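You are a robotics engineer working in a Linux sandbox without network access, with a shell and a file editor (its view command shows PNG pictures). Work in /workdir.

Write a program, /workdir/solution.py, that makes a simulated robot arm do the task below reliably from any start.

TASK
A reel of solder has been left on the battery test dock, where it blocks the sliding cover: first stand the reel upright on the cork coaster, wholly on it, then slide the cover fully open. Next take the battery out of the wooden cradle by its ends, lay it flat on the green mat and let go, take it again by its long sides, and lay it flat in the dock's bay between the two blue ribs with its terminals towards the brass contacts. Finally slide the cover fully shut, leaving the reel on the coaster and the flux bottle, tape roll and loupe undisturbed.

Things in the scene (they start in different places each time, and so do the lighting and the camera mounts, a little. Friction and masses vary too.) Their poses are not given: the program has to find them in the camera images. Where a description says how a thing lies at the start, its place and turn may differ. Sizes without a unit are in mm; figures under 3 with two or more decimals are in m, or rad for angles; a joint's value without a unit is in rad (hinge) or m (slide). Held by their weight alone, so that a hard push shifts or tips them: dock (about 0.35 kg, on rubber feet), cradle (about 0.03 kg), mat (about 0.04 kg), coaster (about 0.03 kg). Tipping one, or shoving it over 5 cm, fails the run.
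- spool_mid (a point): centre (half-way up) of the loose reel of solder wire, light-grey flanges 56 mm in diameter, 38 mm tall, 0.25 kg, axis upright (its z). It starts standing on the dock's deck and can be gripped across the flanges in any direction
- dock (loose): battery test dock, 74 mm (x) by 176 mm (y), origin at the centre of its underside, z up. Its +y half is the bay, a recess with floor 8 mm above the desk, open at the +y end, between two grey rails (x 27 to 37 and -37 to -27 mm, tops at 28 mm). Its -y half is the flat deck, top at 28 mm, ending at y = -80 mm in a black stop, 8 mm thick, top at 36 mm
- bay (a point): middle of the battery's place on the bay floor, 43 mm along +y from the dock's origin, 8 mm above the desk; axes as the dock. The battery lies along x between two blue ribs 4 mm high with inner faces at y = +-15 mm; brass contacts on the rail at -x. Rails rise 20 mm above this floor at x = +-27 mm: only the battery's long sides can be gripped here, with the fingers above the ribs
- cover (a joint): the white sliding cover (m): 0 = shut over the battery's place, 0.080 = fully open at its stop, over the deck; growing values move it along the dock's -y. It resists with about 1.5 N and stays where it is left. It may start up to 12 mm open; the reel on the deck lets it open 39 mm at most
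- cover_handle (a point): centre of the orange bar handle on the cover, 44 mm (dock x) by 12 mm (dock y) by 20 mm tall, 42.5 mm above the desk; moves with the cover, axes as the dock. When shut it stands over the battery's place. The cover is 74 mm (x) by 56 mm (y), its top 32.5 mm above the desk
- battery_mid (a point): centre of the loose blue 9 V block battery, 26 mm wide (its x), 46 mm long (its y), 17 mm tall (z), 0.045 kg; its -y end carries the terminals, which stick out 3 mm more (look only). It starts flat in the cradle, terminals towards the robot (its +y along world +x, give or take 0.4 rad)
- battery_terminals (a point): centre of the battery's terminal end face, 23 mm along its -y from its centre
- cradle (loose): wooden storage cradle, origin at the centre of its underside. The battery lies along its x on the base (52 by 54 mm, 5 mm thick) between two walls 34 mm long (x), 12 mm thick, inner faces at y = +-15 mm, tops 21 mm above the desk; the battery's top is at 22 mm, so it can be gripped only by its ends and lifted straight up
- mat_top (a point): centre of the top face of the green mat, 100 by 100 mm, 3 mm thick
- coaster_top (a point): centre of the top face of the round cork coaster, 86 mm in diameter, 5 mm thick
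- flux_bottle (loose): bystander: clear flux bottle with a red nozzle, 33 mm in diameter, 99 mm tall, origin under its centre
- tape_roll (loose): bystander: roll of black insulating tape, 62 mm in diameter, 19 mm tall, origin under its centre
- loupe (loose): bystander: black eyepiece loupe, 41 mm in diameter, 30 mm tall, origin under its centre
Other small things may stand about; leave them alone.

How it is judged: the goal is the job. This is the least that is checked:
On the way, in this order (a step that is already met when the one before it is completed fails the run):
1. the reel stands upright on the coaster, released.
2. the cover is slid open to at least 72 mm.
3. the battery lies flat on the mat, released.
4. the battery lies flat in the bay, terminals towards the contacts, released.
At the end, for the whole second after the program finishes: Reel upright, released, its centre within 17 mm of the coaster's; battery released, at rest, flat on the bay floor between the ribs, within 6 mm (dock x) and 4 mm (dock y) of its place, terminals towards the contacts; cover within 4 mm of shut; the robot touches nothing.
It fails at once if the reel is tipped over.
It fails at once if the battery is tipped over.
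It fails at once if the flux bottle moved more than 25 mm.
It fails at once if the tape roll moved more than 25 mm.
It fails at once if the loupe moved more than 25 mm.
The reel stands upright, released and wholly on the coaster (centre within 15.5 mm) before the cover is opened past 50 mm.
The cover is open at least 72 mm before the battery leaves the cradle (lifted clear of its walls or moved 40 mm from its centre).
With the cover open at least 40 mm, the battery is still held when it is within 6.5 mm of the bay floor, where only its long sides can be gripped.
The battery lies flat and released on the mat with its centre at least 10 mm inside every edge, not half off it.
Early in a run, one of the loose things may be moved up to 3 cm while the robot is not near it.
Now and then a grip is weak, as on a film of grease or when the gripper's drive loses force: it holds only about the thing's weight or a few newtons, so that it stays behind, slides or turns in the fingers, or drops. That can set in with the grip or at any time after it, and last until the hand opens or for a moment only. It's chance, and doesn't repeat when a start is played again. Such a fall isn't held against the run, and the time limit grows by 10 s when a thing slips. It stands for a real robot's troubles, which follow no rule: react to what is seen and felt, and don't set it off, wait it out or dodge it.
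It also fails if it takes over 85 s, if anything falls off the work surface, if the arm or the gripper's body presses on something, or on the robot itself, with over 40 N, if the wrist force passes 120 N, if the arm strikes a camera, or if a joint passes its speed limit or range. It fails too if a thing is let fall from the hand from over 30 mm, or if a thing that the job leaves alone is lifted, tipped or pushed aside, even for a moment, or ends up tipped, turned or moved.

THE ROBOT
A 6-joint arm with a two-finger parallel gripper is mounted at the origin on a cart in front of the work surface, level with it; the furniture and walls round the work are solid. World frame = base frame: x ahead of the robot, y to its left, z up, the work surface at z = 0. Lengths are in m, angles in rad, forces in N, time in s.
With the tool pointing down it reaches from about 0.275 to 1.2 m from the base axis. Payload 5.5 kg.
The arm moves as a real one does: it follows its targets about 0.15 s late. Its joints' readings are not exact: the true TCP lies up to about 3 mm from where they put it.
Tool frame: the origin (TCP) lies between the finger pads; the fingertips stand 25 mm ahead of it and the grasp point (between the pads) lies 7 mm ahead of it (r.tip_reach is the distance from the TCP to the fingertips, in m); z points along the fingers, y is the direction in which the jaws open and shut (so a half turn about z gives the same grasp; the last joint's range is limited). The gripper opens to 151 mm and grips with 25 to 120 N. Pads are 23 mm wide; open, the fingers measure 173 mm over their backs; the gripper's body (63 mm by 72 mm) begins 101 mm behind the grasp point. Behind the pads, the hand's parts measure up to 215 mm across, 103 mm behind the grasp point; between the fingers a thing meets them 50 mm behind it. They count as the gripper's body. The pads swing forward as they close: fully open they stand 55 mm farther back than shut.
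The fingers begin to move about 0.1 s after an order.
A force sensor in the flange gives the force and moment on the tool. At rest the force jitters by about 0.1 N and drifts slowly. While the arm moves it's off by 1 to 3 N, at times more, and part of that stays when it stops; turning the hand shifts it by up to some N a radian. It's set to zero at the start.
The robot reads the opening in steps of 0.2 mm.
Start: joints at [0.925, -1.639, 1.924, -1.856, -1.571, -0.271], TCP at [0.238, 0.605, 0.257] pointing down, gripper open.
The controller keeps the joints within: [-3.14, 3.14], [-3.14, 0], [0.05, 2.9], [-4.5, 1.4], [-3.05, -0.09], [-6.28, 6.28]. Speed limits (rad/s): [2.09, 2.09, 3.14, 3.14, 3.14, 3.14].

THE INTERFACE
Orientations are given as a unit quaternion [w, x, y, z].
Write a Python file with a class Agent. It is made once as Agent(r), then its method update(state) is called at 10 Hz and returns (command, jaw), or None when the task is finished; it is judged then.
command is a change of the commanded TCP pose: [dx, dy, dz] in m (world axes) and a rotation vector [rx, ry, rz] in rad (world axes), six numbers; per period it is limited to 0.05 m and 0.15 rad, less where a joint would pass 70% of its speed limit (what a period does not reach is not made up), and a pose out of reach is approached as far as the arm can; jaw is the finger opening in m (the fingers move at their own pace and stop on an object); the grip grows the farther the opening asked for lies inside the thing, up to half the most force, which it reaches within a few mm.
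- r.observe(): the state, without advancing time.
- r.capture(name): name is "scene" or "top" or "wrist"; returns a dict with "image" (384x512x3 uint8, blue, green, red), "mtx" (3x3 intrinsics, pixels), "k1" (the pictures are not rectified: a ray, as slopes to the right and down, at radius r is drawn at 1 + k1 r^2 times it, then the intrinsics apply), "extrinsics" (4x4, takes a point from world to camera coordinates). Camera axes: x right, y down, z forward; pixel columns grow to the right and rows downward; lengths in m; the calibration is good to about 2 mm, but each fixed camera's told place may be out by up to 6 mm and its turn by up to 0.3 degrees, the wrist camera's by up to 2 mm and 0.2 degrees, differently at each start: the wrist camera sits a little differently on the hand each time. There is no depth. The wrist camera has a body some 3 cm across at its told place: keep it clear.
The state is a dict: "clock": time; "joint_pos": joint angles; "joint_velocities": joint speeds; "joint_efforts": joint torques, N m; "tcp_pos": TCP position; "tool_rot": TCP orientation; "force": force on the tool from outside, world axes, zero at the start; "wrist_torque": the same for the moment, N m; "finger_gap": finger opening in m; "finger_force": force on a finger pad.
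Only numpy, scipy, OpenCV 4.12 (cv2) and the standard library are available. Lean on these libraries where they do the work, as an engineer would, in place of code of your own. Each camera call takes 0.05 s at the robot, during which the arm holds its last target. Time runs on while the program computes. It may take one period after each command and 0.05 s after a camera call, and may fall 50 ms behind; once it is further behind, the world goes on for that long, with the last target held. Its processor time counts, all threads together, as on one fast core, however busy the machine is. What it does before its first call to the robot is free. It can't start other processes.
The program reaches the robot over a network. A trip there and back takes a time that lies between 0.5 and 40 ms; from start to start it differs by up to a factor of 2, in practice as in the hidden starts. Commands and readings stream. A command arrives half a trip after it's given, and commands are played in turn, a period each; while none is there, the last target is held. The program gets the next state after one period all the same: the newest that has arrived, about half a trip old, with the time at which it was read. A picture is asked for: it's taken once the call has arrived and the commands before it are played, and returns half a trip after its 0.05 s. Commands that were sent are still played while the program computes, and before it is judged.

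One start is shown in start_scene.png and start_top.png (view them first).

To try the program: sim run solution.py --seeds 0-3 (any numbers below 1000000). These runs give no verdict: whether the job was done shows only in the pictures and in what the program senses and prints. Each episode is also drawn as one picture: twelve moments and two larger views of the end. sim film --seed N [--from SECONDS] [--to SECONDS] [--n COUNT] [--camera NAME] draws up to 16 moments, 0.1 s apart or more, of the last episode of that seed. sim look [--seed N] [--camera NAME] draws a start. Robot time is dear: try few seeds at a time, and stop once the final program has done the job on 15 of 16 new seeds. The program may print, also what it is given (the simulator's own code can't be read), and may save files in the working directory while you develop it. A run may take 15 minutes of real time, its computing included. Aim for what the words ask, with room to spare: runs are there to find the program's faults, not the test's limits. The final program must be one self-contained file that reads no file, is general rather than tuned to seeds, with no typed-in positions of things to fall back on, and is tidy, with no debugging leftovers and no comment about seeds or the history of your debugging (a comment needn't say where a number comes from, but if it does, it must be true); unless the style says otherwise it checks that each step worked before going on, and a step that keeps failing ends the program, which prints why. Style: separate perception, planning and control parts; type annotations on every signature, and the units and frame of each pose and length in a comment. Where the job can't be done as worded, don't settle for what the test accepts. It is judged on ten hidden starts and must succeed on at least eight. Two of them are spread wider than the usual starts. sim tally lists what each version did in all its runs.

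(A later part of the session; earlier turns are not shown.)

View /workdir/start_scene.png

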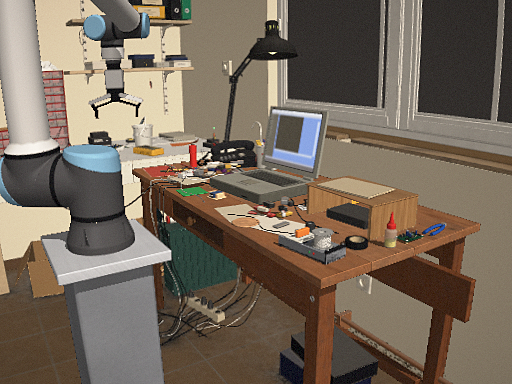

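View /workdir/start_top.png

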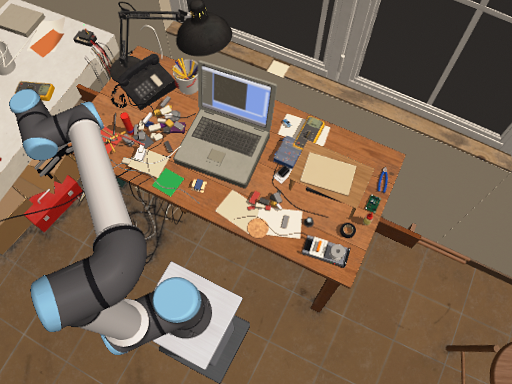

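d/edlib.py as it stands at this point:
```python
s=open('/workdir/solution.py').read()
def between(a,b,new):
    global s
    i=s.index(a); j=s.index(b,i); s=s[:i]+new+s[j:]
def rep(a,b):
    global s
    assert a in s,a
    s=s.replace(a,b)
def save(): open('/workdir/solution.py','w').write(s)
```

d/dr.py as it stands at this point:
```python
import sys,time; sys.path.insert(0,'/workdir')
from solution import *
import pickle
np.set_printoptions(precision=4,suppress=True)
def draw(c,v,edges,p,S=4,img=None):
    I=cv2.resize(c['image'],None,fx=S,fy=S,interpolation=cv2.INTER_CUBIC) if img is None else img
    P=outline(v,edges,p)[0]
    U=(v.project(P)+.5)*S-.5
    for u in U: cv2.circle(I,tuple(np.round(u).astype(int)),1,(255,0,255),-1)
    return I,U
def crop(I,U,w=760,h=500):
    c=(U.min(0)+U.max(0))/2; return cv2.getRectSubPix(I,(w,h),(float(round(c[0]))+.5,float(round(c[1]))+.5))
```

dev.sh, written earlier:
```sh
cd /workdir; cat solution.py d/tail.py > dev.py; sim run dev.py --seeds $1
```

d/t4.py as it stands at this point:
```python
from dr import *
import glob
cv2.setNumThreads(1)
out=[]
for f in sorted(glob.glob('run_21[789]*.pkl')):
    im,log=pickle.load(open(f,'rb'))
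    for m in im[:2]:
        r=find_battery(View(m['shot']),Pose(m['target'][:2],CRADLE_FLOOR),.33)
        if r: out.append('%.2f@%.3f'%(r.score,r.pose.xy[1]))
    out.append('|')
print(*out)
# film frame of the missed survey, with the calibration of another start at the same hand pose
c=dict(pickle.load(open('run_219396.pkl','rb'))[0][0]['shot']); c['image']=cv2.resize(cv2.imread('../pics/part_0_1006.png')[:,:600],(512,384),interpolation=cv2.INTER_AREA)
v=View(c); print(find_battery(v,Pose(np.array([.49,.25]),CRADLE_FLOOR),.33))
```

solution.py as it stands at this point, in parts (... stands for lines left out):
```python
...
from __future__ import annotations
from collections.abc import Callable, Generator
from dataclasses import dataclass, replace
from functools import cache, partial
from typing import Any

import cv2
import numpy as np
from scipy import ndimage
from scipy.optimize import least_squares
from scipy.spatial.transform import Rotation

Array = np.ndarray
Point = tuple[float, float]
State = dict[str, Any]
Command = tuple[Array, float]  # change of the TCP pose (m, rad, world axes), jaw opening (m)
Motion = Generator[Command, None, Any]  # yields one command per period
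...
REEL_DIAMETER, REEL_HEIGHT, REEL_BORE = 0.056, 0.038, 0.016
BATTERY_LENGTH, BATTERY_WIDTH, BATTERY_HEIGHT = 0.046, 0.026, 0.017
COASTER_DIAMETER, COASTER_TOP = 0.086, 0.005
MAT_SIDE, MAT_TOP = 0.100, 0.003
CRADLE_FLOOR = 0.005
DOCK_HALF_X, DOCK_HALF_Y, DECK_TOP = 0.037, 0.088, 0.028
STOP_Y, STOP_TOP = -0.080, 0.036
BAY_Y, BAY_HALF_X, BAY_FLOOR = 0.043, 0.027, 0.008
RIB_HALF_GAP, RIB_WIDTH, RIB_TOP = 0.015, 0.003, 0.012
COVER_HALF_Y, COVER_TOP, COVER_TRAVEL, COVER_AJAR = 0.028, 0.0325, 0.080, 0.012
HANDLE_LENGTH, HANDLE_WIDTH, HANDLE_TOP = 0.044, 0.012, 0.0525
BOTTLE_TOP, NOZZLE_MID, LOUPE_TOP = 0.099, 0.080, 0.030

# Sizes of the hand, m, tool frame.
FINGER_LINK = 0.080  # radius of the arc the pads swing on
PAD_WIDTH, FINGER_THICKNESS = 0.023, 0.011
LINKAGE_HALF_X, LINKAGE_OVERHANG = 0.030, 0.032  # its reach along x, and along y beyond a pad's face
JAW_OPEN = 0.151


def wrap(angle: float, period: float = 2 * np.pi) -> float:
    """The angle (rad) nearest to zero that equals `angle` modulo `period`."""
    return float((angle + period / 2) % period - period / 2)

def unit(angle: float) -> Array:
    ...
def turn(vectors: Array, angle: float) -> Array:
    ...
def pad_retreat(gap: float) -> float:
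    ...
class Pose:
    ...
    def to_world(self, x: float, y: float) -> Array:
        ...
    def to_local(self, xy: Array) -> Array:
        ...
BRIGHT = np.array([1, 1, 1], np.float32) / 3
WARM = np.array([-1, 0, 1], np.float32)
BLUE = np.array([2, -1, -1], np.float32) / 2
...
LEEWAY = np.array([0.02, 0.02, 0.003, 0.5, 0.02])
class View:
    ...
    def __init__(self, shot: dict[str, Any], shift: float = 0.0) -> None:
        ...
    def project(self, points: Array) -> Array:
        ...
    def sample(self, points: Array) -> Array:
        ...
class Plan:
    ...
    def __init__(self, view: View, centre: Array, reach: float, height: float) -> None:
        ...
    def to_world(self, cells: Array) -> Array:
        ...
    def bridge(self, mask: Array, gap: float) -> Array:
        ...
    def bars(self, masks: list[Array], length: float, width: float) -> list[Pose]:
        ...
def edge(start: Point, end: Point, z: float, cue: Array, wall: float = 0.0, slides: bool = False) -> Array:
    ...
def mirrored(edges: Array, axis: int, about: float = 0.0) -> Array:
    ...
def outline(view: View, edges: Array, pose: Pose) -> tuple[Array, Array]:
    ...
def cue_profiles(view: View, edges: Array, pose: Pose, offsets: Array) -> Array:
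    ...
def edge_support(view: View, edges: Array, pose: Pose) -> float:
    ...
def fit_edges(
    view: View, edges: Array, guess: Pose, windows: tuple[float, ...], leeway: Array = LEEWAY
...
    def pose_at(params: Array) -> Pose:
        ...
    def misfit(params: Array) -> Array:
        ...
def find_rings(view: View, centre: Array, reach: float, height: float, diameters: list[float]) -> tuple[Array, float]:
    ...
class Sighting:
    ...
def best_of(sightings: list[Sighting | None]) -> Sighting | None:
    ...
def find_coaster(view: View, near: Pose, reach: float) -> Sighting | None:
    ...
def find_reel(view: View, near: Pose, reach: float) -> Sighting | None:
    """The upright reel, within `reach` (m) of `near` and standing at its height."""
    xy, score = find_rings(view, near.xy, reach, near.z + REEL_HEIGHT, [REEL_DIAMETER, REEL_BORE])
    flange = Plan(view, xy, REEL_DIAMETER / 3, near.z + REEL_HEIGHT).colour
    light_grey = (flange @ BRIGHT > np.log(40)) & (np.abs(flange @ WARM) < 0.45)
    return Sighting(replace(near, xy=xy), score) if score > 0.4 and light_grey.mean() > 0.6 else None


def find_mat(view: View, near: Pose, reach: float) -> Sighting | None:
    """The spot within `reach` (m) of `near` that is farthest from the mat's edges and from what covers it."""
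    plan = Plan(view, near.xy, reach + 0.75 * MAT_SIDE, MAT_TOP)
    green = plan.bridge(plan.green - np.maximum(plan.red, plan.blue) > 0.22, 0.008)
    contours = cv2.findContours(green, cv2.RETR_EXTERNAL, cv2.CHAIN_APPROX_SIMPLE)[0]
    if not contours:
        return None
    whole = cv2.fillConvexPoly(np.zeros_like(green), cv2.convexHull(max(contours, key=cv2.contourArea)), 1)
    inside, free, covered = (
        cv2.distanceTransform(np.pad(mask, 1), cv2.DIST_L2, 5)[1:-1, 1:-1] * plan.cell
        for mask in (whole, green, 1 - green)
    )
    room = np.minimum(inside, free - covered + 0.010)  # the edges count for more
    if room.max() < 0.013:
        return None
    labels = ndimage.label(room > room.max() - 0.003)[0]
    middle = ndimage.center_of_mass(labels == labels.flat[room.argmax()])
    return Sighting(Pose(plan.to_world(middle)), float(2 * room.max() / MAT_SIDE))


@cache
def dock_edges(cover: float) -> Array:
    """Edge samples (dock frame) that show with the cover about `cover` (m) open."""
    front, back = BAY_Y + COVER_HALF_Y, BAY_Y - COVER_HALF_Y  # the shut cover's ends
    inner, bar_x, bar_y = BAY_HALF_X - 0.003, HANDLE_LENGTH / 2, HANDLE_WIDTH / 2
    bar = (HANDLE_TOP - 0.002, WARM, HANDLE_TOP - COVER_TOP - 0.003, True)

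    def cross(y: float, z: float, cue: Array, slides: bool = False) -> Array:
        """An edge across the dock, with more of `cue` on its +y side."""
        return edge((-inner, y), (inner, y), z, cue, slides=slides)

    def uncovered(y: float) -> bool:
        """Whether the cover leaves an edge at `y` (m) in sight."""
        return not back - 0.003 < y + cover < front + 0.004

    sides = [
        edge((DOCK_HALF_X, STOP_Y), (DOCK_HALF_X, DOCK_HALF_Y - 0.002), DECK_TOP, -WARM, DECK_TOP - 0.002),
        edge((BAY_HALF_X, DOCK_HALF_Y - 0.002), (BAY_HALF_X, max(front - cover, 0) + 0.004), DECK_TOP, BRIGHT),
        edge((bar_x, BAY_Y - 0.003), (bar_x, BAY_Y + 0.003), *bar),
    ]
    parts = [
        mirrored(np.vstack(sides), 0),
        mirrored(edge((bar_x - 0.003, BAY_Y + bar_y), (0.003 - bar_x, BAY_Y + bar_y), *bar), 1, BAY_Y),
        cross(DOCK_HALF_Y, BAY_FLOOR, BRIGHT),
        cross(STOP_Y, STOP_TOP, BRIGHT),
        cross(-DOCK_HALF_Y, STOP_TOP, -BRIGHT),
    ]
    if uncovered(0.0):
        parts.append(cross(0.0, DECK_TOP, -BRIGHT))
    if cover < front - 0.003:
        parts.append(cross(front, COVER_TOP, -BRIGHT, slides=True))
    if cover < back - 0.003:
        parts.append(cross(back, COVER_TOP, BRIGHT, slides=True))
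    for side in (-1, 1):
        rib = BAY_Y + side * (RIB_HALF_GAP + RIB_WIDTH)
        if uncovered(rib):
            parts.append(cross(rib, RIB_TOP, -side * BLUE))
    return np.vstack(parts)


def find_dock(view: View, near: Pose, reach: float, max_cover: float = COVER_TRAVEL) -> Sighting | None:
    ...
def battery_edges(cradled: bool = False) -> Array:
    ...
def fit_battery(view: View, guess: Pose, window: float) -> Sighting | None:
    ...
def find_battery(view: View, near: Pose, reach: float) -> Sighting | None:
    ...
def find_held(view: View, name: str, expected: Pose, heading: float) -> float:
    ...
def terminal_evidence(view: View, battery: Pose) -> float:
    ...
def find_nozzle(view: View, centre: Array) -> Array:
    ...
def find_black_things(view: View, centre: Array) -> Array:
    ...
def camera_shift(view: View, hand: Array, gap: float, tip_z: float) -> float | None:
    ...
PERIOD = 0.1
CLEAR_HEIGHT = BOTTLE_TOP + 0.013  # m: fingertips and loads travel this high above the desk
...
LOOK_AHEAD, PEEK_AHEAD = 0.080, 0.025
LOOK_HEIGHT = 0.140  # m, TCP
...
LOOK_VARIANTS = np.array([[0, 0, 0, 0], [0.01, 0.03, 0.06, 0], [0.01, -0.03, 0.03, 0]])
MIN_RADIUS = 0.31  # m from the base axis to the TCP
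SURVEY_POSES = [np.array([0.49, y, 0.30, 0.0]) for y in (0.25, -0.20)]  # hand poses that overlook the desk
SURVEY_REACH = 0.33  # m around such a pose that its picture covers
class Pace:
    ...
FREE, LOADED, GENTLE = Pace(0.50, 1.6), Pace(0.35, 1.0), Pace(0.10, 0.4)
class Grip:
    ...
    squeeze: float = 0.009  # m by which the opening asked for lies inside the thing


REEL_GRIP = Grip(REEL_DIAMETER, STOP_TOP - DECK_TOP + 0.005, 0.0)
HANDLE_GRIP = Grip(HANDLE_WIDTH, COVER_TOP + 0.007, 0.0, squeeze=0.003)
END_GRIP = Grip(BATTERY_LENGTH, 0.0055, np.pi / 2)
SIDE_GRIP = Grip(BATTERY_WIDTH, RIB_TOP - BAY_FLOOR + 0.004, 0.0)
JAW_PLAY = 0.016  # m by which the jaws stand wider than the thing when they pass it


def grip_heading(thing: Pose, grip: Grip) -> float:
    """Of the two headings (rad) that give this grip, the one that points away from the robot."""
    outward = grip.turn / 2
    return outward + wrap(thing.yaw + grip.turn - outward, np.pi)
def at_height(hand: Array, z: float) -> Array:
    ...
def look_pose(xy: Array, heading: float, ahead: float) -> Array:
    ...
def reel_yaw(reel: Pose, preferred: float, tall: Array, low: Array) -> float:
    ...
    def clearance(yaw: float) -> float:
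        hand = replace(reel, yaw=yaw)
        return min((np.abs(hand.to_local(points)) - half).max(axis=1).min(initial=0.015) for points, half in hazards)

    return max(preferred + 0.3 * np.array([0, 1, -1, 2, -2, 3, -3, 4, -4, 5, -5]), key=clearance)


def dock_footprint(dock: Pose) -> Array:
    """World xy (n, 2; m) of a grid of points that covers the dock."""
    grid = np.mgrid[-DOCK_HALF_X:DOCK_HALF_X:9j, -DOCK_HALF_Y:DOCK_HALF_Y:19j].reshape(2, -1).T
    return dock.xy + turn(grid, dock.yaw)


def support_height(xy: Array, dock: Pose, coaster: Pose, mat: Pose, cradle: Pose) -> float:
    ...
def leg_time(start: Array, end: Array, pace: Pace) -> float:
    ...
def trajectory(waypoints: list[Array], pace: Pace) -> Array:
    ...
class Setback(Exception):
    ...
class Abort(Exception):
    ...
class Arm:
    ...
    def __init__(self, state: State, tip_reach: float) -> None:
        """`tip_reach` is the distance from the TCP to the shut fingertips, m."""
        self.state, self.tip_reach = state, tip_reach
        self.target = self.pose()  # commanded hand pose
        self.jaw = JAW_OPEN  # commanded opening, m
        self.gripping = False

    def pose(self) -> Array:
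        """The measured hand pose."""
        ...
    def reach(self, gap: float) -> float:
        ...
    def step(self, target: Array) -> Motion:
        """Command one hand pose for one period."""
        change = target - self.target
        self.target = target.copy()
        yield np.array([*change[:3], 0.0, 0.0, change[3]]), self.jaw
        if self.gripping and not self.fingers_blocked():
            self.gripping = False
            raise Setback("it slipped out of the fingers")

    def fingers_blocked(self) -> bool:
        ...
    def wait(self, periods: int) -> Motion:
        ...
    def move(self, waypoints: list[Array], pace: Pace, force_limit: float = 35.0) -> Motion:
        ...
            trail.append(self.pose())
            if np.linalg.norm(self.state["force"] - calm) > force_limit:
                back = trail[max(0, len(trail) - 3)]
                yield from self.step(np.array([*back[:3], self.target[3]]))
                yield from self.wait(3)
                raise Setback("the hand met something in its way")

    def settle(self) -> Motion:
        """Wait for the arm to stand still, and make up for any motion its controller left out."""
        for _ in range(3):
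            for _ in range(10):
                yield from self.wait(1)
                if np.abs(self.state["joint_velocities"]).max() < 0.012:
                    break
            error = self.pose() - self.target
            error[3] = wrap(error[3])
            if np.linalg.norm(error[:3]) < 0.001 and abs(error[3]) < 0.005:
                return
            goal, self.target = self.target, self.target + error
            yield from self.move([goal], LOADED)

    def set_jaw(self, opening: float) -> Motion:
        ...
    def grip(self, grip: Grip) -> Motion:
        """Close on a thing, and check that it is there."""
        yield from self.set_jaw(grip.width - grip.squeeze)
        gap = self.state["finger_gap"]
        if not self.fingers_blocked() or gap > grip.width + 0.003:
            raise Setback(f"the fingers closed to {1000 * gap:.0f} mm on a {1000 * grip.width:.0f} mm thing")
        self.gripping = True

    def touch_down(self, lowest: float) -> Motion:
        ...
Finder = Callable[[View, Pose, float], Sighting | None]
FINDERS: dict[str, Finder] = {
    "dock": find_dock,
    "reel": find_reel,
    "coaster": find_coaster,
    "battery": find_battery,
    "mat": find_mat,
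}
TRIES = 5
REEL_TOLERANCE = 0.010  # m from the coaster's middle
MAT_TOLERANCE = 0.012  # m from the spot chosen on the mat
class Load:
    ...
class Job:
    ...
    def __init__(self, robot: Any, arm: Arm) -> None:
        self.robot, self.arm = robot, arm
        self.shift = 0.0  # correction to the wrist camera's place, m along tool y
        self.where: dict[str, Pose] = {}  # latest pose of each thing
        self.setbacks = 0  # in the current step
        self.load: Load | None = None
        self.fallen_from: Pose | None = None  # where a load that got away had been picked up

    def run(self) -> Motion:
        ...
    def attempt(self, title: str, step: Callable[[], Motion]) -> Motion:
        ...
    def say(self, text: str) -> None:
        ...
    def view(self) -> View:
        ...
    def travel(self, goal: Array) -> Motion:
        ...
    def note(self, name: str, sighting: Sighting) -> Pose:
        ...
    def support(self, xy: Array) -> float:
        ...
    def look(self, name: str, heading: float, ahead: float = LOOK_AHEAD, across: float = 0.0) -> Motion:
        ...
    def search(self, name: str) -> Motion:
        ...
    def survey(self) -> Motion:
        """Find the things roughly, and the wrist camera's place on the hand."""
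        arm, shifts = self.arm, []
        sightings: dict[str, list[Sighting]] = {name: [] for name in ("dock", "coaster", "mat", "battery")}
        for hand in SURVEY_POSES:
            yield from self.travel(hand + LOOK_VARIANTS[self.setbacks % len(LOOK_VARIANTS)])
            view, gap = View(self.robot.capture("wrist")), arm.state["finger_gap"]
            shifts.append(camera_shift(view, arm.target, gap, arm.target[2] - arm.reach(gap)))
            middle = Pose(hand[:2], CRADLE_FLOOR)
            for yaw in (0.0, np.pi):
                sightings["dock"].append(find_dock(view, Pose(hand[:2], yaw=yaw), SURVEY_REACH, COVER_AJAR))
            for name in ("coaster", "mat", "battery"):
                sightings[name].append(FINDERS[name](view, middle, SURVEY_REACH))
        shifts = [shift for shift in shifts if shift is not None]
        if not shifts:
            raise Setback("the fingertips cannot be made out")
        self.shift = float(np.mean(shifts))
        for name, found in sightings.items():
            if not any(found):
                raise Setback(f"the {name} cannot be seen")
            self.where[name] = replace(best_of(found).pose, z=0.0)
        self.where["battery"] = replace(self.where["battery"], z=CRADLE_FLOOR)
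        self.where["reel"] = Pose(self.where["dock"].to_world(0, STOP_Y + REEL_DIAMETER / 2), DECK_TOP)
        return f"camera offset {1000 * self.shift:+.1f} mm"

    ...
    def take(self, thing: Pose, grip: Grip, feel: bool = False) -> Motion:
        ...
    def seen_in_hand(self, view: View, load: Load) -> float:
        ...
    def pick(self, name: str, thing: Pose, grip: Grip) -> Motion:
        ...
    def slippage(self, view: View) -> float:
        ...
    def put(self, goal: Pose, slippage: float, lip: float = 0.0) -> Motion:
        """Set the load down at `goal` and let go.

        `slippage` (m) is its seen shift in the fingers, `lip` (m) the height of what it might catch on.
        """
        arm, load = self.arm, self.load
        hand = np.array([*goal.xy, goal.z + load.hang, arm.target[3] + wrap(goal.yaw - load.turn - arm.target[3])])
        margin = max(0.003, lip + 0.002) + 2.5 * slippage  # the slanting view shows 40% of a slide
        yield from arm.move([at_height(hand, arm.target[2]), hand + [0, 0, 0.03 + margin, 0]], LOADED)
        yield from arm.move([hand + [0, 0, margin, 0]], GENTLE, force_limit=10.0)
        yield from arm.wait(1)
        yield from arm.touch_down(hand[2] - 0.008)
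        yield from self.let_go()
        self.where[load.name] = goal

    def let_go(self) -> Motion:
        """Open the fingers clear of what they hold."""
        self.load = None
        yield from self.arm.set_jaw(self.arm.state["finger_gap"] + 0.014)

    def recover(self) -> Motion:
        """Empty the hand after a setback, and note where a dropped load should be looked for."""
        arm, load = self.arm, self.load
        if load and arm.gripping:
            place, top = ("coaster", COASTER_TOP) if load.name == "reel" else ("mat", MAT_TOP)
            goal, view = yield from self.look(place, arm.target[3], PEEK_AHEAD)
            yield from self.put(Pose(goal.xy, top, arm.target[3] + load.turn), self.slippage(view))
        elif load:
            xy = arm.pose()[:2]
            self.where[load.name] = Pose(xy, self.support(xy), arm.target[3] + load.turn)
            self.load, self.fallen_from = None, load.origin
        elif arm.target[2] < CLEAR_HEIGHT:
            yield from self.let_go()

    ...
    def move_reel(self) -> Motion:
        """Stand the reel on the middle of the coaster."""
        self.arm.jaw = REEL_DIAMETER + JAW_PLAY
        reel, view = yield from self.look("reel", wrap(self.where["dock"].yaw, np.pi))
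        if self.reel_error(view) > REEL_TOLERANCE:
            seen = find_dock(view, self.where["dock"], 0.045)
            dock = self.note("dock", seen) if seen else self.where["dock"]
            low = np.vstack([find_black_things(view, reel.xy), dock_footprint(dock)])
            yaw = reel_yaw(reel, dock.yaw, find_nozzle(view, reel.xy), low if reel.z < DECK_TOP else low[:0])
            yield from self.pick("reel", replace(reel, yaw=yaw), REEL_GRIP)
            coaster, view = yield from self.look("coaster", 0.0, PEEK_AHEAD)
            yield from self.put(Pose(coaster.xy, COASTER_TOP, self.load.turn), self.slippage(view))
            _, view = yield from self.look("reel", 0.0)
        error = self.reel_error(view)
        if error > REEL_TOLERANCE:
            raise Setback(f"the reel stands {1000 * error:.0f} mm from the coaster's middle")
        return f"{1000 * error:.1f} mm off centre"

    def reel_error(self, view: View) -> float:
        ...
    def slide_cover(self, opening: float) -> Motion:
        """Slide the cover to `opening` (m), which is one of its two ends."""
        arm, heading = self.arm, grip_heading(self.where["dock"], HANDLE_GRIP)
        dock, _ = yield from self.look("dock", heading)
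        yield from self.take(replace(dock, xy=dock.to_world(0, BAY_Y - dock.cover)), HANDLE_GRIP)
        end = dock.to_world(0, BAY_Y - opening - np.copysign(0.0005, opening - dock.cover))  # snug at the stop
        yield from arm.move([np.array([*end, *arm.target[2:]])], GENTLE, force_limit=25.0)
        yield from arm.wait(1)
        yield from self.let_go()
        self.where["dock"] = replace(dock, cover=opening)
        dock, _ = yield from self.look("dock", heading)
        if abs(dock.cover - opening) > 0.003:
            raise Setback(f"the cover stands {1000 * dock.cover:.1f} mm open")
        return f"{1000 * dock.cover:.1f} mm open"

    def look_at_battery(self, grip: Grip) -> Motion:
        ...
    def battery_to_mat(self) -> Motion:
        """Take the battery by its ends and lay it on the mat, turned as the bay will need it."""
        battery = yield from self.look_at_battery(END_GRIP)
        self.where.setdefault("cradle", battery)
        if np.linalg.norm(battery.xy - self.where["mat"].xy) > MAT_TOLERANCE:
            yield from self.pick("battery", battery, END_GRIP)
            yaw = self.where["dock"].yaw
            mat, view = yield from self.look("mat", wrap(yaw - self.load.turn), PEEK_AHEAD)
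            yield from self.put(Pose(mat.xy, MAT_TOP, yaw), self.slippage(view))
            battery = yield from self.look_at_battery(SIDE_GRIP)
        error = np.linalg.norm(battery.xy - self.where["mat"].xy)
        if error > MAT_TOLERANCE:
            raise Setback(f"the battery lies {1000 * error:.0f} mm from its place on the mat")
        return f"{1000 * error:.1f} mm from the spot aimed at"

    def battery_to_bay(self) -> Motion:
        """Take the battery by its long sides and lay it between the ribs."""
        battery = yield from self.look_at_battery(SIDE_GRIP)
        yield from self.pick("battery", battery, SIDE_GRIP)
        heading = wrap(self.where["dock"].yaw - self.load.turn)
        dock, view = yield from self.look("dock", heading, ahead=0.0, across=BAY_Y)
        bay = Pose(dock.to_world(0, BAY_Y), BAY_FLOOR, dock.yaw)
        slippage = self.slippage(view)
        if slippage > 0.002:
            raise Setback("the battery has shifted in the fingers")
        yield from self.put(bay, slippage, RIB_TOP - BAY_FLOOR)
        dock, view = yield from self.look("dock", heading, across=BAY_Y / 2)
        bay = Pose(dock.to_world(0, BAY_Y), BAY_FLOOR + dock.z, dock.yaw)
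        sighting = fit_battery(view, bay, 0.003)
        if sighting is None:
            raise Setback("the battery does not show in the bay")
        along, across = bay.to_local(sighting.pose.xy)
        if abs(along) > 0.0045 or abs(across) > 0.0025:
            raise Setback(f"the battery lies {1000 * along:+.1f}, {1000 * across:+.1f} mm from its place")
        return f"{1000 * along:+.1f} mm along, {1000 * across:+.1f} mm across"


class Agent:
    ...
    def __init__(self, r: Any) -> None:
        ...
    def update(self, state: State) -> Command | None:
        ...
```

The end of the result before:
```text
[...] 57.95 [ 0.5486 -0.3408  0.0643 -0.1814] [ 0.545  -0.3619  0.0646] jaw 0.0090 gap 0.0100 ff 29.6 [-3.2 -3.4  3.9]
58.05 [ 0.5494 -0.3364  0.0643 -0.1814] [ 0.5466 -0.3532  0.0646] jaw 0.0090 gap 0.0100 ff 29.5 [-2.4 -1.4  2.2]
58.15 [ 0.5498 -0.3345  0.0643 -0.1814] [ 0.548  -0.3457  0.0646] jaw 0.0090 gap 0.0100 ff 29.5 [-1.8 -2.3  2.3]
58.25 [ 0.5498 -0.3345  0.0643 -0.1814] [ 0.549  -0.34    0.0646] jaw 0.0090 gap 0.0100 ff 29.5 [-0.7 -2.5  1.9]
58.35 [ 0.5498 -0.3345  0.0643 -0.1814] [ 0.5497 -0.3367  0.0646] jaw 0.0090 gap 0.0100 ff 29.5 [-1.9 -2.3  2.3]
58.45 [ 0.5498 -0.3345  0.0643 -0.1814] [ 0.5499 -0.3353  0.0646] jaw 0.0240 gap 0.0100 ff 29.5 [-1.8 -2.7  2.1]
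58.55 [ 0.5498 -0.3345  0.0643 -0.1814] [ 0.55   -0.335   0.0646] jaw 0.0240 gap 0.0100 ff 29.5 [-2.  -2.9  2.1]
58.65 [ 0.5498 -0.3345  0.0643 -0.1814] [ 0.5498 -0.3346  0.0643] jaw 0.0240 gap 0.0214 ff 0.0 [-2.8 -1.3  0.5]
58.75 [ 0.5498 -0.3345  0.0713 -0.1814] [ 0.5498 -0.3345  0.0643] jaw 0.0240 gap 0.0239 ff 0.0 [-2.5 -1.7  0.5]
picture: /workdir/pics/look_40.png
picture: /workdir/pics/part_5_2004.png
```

```bash
cd /workdir/d; cat > ed10.py <<'E'
from edlib import *
between("def find_mat(","@cache\ndef dock_edges",'''def mat_room(view: View, centre: Array, reach: float) -> tuple[Array, Array]:
    """Spots well inside the mat (n, 2; world xy) within `reach` of `centre`, and the room around each; m."""
    plan = Plan(view, centre, reach + 0.75 * MAT_SIDE, MAT_TOP)
    green = plan.bridge(plan.green - np.maximum(plan.red, plan.blue) > 0.22, 0.008)
    whole = np.zeros_like(green)
    if contours := cv2.findContours(green, cv2.RETR_EXTERNAL, cv2.CHAIN_APPROX_SIMPLE)[0]:
        cv2.fillConvexPoly(whole, cv2.convexHull(max(contours, key=cv2.contourArea)), 1)
    inside, free, covered = (
        cv2.distanceTransform(np.pad(mask, 1), cv2.DIST_L2, 5)[1:-1, 1:-1] * plan.cell
        for mask in (whole, green, 1 - green)
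    )
    room = np.minimum(inside, free - covered + 0.010)  # its edges count for more than what lies over it
    spots = inside > BATTERY_WIDTH / 2
    return plan.to_world(np.argwhere(spots)), room[spots]


def find_mat(view: View, near: Pose, reach: float) -> Sighting | None:
    """The roomiest part of the mat, within `reach` (m) of `near`."""
    spots, room = mat_room(view, near.xy, reach)
    if not len(spots):
        return None
    return Sighting(Pose(spots[room.argmax()]), float(2 * room.max() / MAT_SIDE))


def find_laptop(view: View, centre: Array, reach: float) -> Array:
    """World xy (n, 2; m) of the largest grey thing within `reach` of `centre` (m): the laptop."""
    plan = Plan(view, centre, reach, 0.0)
    grey = (np.abs(plan.red - plan.blue) < 0.35) & (np.abs(plan.green - plan.red) < 0.25)
    side = int(0.04 / plan.cell)
    solid = cv2.morphologyEx(np.uint8(grey), cv2.MORPH_OPEN, np.ones((side, side)), borderValue=0)
    count, labels, stats, _ = cv2.connectedComponentsWithStats(solid, connectivity=4)
    if count < 2:
        return np.empty((0, 2))
    return plan.to_world(np.argwhere(labels == 1 + stats[1:, cv2.CC_STAT_AREA].argmax()))


''')
save()
E
python3 ed10.py; cat > t5.py <<'E'
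from dr import *
import glob
O=[]
for f in sorted(glob.glob('run_21[789]*.pkl'))[1:]:
    im,log=pickle.load(open(f,'rb')); m=im[0]; v=View(m['shot'])
    P=find_laptop(v,np.array([.68,.25]),.3); I=m['shot']['image'].copy()
    U=np.round(v.project(np.c_[P,P[:,0]*0])).astype(int).clip(0,[511,383]); I[U[:,1],U[:,0],1]=0; O.append(I[:230])
O=O[:20]
while len(O)%4:O.append(O[0]*0)
cv2.imwrite('m.png',np.vstack([np.hstack(O[i:i+4]) for i in range(0,len(O),4)]))
E
python3 t5.py
```

View /workdir/d/m.png

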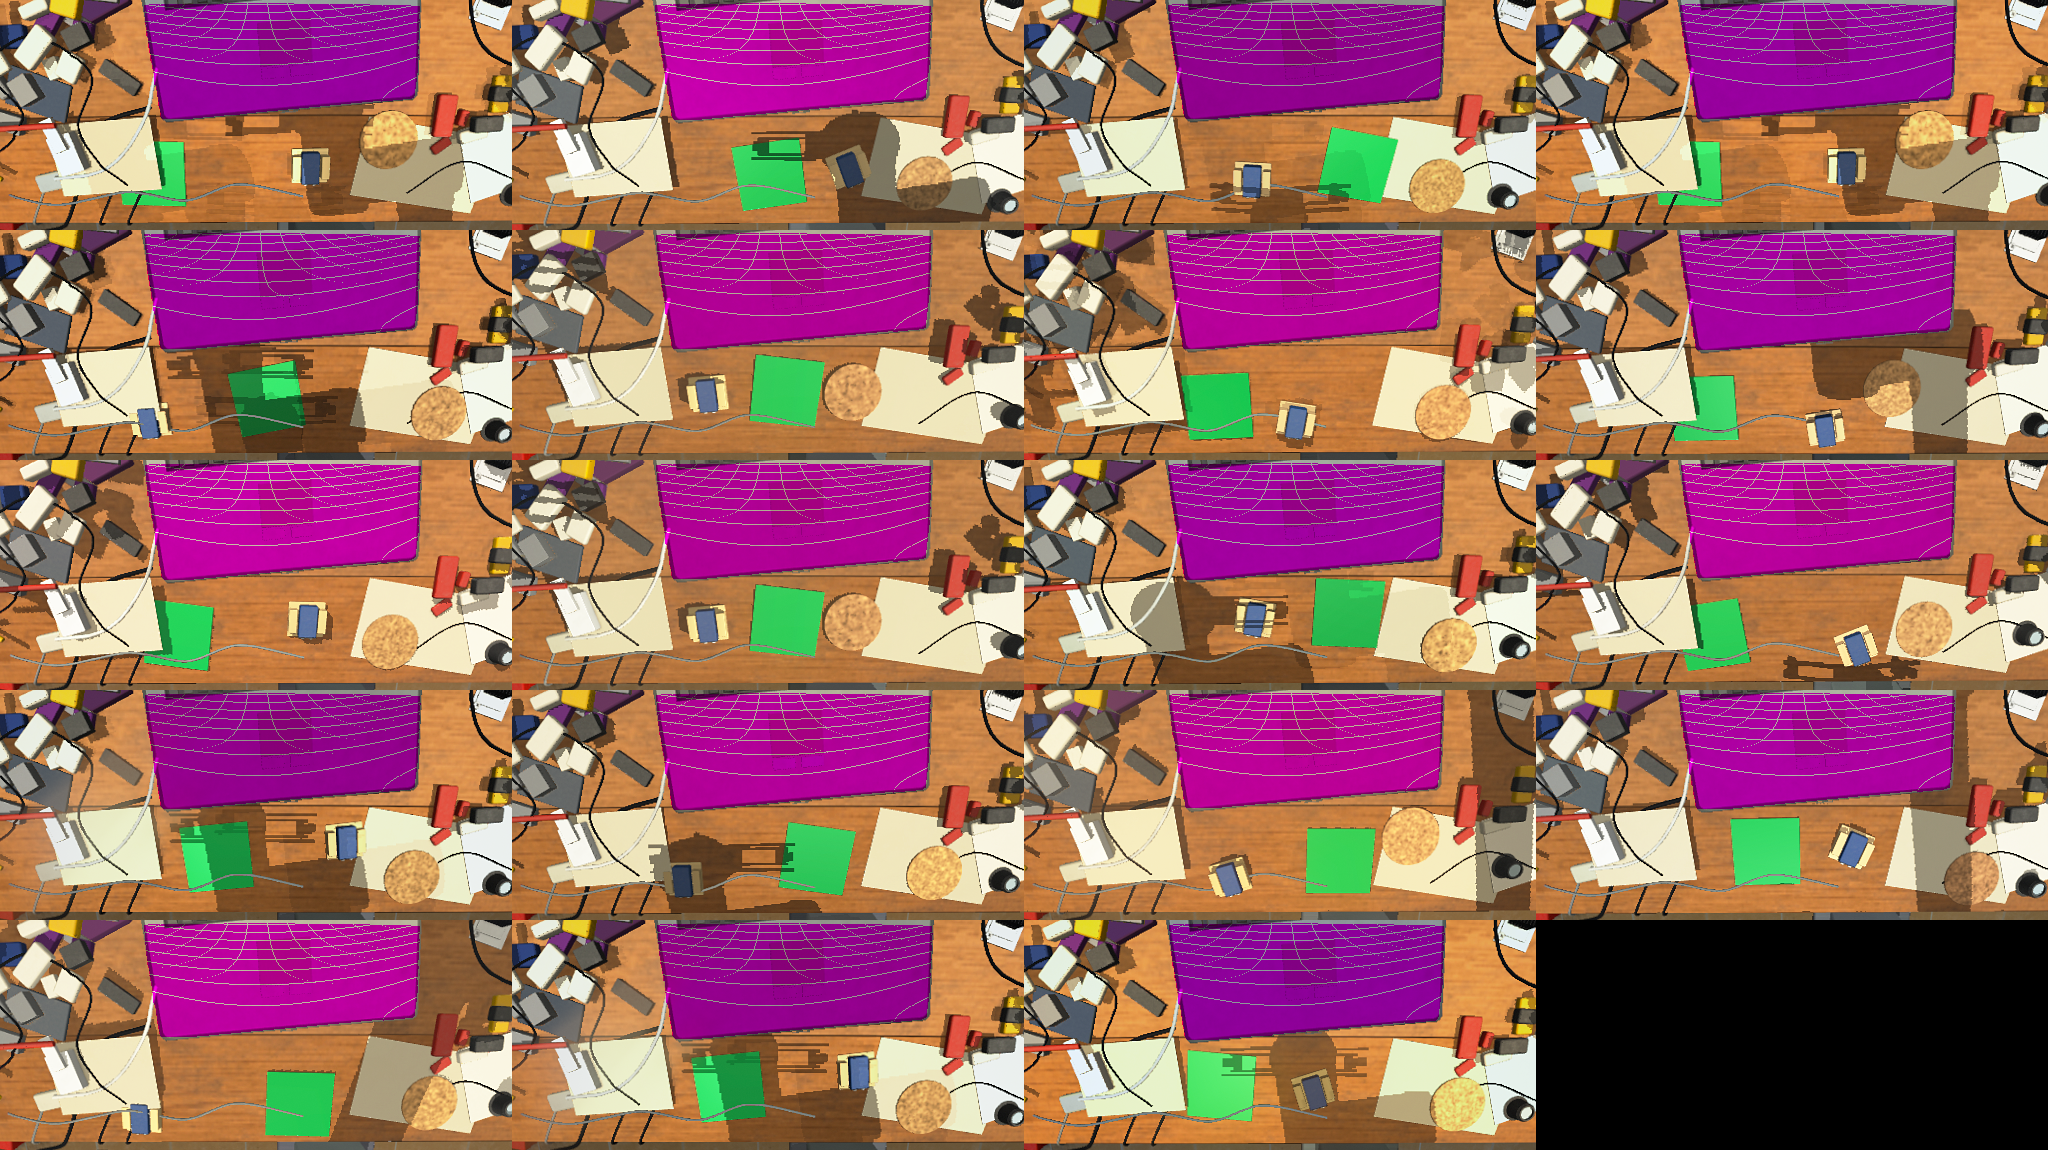

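```bash
cd /workdir/d; grep -c "def find_laptop" ../solution.py; grep -c "def mat_place" ../solution.py; cat > ed11.py <<'E'
from edlib import *
rep("from scipy.spatial.transform","from scipy.spatial import KDTree\nfrom scipy.spatial.transform")
rep("PAD_WIDTH, FINGER_THICKNESS = 0.023, 0.011\n","PAD_WIDTH, FINGER_THICKNESS = 0.023, 0.011\nKNUCKLE_OVERHANG = 0.025  # how far a finger's knuckle stands out beyond its pad's face, along y\n")
rep("JAW_PLAY = 0.016","JAW_PLAY = 0.012")
between("def find_laptop(","    grey = (np.abs",'''def find_laptop(view: View) -> Array:
    """World xy (n, 2; m) of the largest grey thing ahead of the fingers in a survey picture: the laptop."""
    plan = Plan(view, view.position[:2] + [0.10, 0.0], 0.30, 0.0)
''')
rep("def dock_footprint(",'''def mat_place(spots: Array, room: Array, preferred: float, obstacle: Array) -> Pose:
    """Where to lay the battery so that it is well on the mat and both of its grips clear the obstacle.

    `spots` (n, 2) and `obstacle` (m, 2) are world xy and `room` is the mat's room around each spot,
    in m; `preferred` is the battery's best yaw, rad.
    """
    spots, room = spots[::3], room[::3]
    near = obstacle[np.linalg.norm(obstacle - spots.mean(0), axis=1) < 1.5 * MAT_SIDE]
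    tree = KDTree(near.reshape(-1, 2))
    spans = (np.array([END_GRIP.width, SIDE_GRIP.width]) + JAW_PLAY) / 2 + KNUCKLE_OVERHANG
    corners = np.array([[1, 1], [1, -1], [-1, 1], [-1, -1], [1, 0], [-1, 0], [0, 1], [0, -1]])
    knuckles = np.vstack([corners * [spans[0], PAD_WIDTH / 2], corners * [PAD_WIDTH / 2, spans[1]]])
    places = []
    for offset in (0.0, 0.4, -0.4, 0.8, -0.8):
        gaps = tree.query(spots[:, None] + turn(knuckles, preferred + offset), distance_upper_bound=0.03)[0]
        clearance = gaps.min(axis=1)
        merit = np.minimum(room, 0.005 + 2 * clearance) - 0.005 * abs(offset) - (clearance < 0.003)
        places.append((merit.max(), Pose(spots[merit.argmax()], MAT_TOP, preferred + offset)))
    return max(places, key=lambda place: place[0])[1]


def dock_footprint(''')
rep("        self.gripping = False\n\n    def pose","        self.gripping = False\n        self.unloaded_force = 0.0  # N, world z, as read just before the last grip\n\n    def pose")
rep('''        yield from self.set_jaw(grip.width - grip.squeeze)
''','''        self.unloaded_force = self.state["force"][2]
        yield from self.set_jaw(grip.width - grip.squeeze)
''')
rep("    def settle(self)",'''    def slide(self, end: Array, press: float) -> Motion:
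        """Push what is gripped to world xy `end` (m), bearing down on it with about `press` (N)."""
        calm, sink = self.state["force"], 0.0
        for target in trajectory([self.target, np.array([*end, *self.target[2:]])], GENTLE):
            shortfall = press - (self.state["force"][2] - self.unloaded_force)
            sink = np.clip(sink + 8e-6 * shortfall, -0.0005, 0.0015)  # gain in m per N and period
            yield from self.step(target - [0, 0, sink, 0])
            if np.linalg.norm((self.state["force"] - calm)[:2]) > 25.0:
                yield from self.step(np.array([*self.pose()[:2], *self.target[2:]]))
                raise Setback("the slide is blocked")
        yield from self.wait(1)

    def settle(self)''')
between("        yield from arm.move([np.array([*end, *arm.target[2:]])]","        yield from self.let_go()","        yield from arm.slide(end, DOCK_PRESS)\n")
rep("        arm, heading = self.arm, grip_heading(self.where[\"dock\"], HANDLE_GRIP)","        heading = grip_heading(self.where[\"dock\"], HANDLE_GRIP)")
rep("yield from arm.slide(","yield from self.arm.slide(")
rep("TRIES = 5\n","TRIES = 5\nDOCK_PRESS = 10.0  # N down on the handle, which keeps the dock's feet from sliding with the cover\n")
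rep("        self.setbacks = 0  #","        self.laptop = np.empty((0, 2))  # world xy of its footprint, m\n        self.setbacks = 0  #")
rep("            middle = Pose(hand[:2], CRADLE_FLOOR)\n","            self.laptop = max(self.laptop, find_laptop(view), key=len) if hand is SURVEY_POSES[0] else self.laptop\n            middle = Pose(hand[:2], CRADLE_FLOOR)\n")
rep("            self.laptop = max(self.laptop, find_laptop(view), key=len) if hand is SURVEY_POSES[0] else self.laptop\n","            if hand is SURVEY_POSES[0]:\n                self.laptop = find_laptop(view)\n")
between("        if load and arm.gripping:","        elif load:",'''        if load and arm.gripping:
            yield from self.put_on_coaster() if load.name == "reel" else self.put_on_mat()
''')
rep("    def let_go(self)",'''    def put_on_coaster(self) -> Motion:
        """Carry the reel to the coaster and stand it on its middle."""
        coaster, view = yield from self.look("coaster", 0.0, PEEK_AHEAD)
        yield from self.put(Pose(coaster.xy, COASTER_TOP, self.load.turn), self.slippage(view))

    def put_on_mat(self) -> Motion:
        """Carry the battery to the mat and lay it there, turned about as the bay will need it."""
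        yaw = self.where["dock"].yaw
        mat, view = yield from self.look("mat", wrap(yaw - self.load.turn), PEEK_AHEAD)
        place = mat_place(*mat_room(view, mat.xy, 0.045), yaw, self.laptop)
        self.where["mat"] = replace(mat, xy=place.xy)
        yield from self.put(place, self.slippage(view))

    def let_go(self)''')
between('            coaster, view = yield from self.look("coaster", 0.0, PEEK_AHEAD)\n            yield from self.put(Pose(coaster','            _, view = yield from self.look("reel", 0.0)',"            yield from self.put_on_coaster()\n")
between('            yaw = self.where["dock"].yaw\n            mat, view','            battery = yield from self.look_at_battery(SIDE_GRIP)',"            yield from self.put_on_mat()\n")
rep("lay it on the mat, turned as the bay will need it.","lay it on the mat.")
save()
E
python3 ed11.py; cat > t6.py <<'E'
from dr import *
import glob
for f in sorted(glob.glob('run_21[789]*.pkl'))[1:]:
    im,log=pickle.load(open(f,'rb')); L=find_laptop(View(im[0]['shot']))
    for m in im[2:]:
        if any(c[0]=='find_mat' for c in m['calls']):
            v=View(m['shot']); r=find_mat(v,Pose(v.position[:2]),.1); t=time.time(); p=mat_place(*mat_room(v,r.pose.xy,.045),0.,L)
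            print(f,len(L),r.pose.xy,'%.2f'%r.score,'->',p.xy,p.yaw,'%.0fms'%(1e3*(time.time()-t)))
print(mat_place(*mat_room(v,r.pose.xy,.045),0.,np.empty((0,2))))
E
OMP_NUM_THREADS=1 python3 t6.py; cd ..; awk 'length>120' solution.py; sh dev.sh 2004,2002
```

```text
1
0
run_217708.pkl 26650 [0.4491 0.2481] 1.02 -> [0.4492 0.2483] 0.0 51ms
run_218033.pkl 26491 [0.4626 0.1372] 1.04 -> [0.4627 0.1373] 0.0 52ms
run_218034.pkl 26393 [0.4734 0.3824] 0.48 -> [0.4661 0.3816] 0.0 28ms
run_218036.pkl 26493 [0.4789 0.2429] 1.03 -> [0.4762 0.2431] -0.8 89ms
run_218036.pkl 26493 [0.4793 0.243 ] 1.03 -> [0.4766 0.2422] -0.8 111ms
run_218466.pkl 26364 [0.4254 0.3595] 0.94 -> [0.4265 0.3596] 0.0 48ms
run_218502.pkl 26845 [0.4281 0.3678] 0.71 -> [0.431  0.3679] 0.0 32ms
run_218517.pkl 26646 [0.4578 0.3613] 0.85 -> [0.4514 0.3614] 0.0 33ms
run_218529.pkl 26501 [0.4693 0.2249] 1.02 -> [0.4657 0.2223] 0.0 55ms
run_218623.pkl 26644 [0.4813 0.1523] 1.02 -> [0.4805 0.1524] -0.8 61ms
run_218646.pkl 26033 [0.4384 0.3639] 0.83 -> [0.4385 0.364 ] 0.0 25ms
run_218933.pkl 26609 [0.4313 0.191 ] 1.02 -> [0.4323 0.1912] 0.0 37ms
run_218933.pkl 26609 [0.4318 0.1909] 1.02 -> [0.4309 0.192 ] 0.0 35ms
run_218947.pkl 26125 [0.4546 0.1602] 1.01 -> [0.4547 0.1603] 0.0 51ms
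run_219221.pkl 26106 [0.4211 0.2119] 1.02 -> [0.4203 0.2129] 0.0 34ms
run_219221.pkl 26106 [0.4217 0.2121] 1.01 -> [0.4199 0.2131] 0.0 34ms
run_219242.pkl 26337 [0.4594 0.3117] 1.01 -> [0.4586 0.3109] 0.0 48ms
run_219396.pkl 26809 [0.4872 0.3354] 1.08 -> [0.4715 0.3215] -0.8 87ms
run_219396.pkl 26809 [0.4863 0.3352] 1.06 -> [0.4715 0.3241] -0.8 84ms
Pose(xy=array([0.4873, 0.3362]), z=0.003, yaw=0.0, cover=0.0)
seed 2004: ran (52.16 s, 0.96 s of it while the program computed)
  peaks (forces smoothed over 0.04 s; joint_speed as a share of its limit): {'wrist_N': 29.8, 'joint_speed': 0.53}
  printed:
      3.6 s  done: find the things (camera offset +2.0 mm)
     14.9 s  done: stand the reel on the coaster (0.4 mm off centre)
     21.8 s  done: open the cover (80.2 mm open)
     33.6 s  done: lay the battery on the mat (0.1 mm from the spot aimed at)
     44.8 s  done: lay the battery in the bay (-0.0 mm along, -0.1 mm across)
     50.7 s  done: shut the cover (0.5 mm open)
    d/run_220719.pkl
seed 2002: ran (51.3 s, 1.32 s of it while the program computed)
  peaks (forces smoothed over 0.04 s; joint_speed as a share of its limit): {'wrist_N': 17.35, 'joint_speed': 0.48}
  printed:
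      3.7 s  done: find the things (camera offset +1.7 mm)
     14.8 s  done: stand the reel on the coaster (0.7 mm off centre)
     21.6 s  done: open the cover (80.2 mm open)
     32.9 s  done: lay the battery on the mat (0.6 mm from the spot aimed at)
     43.6 s  done: lay the battery in the bay (+0.3 mm along, -0.2 mm across)
     49.7 s  done: shut the cover (1.5 mm open)
    d/run_220717.pkl
seed 2002 drawn, picture: /workdir/pics/film_42_2002.png
seed 2004 drawn, picture: /workdir/pics/film_42_2004.png
2 run
```

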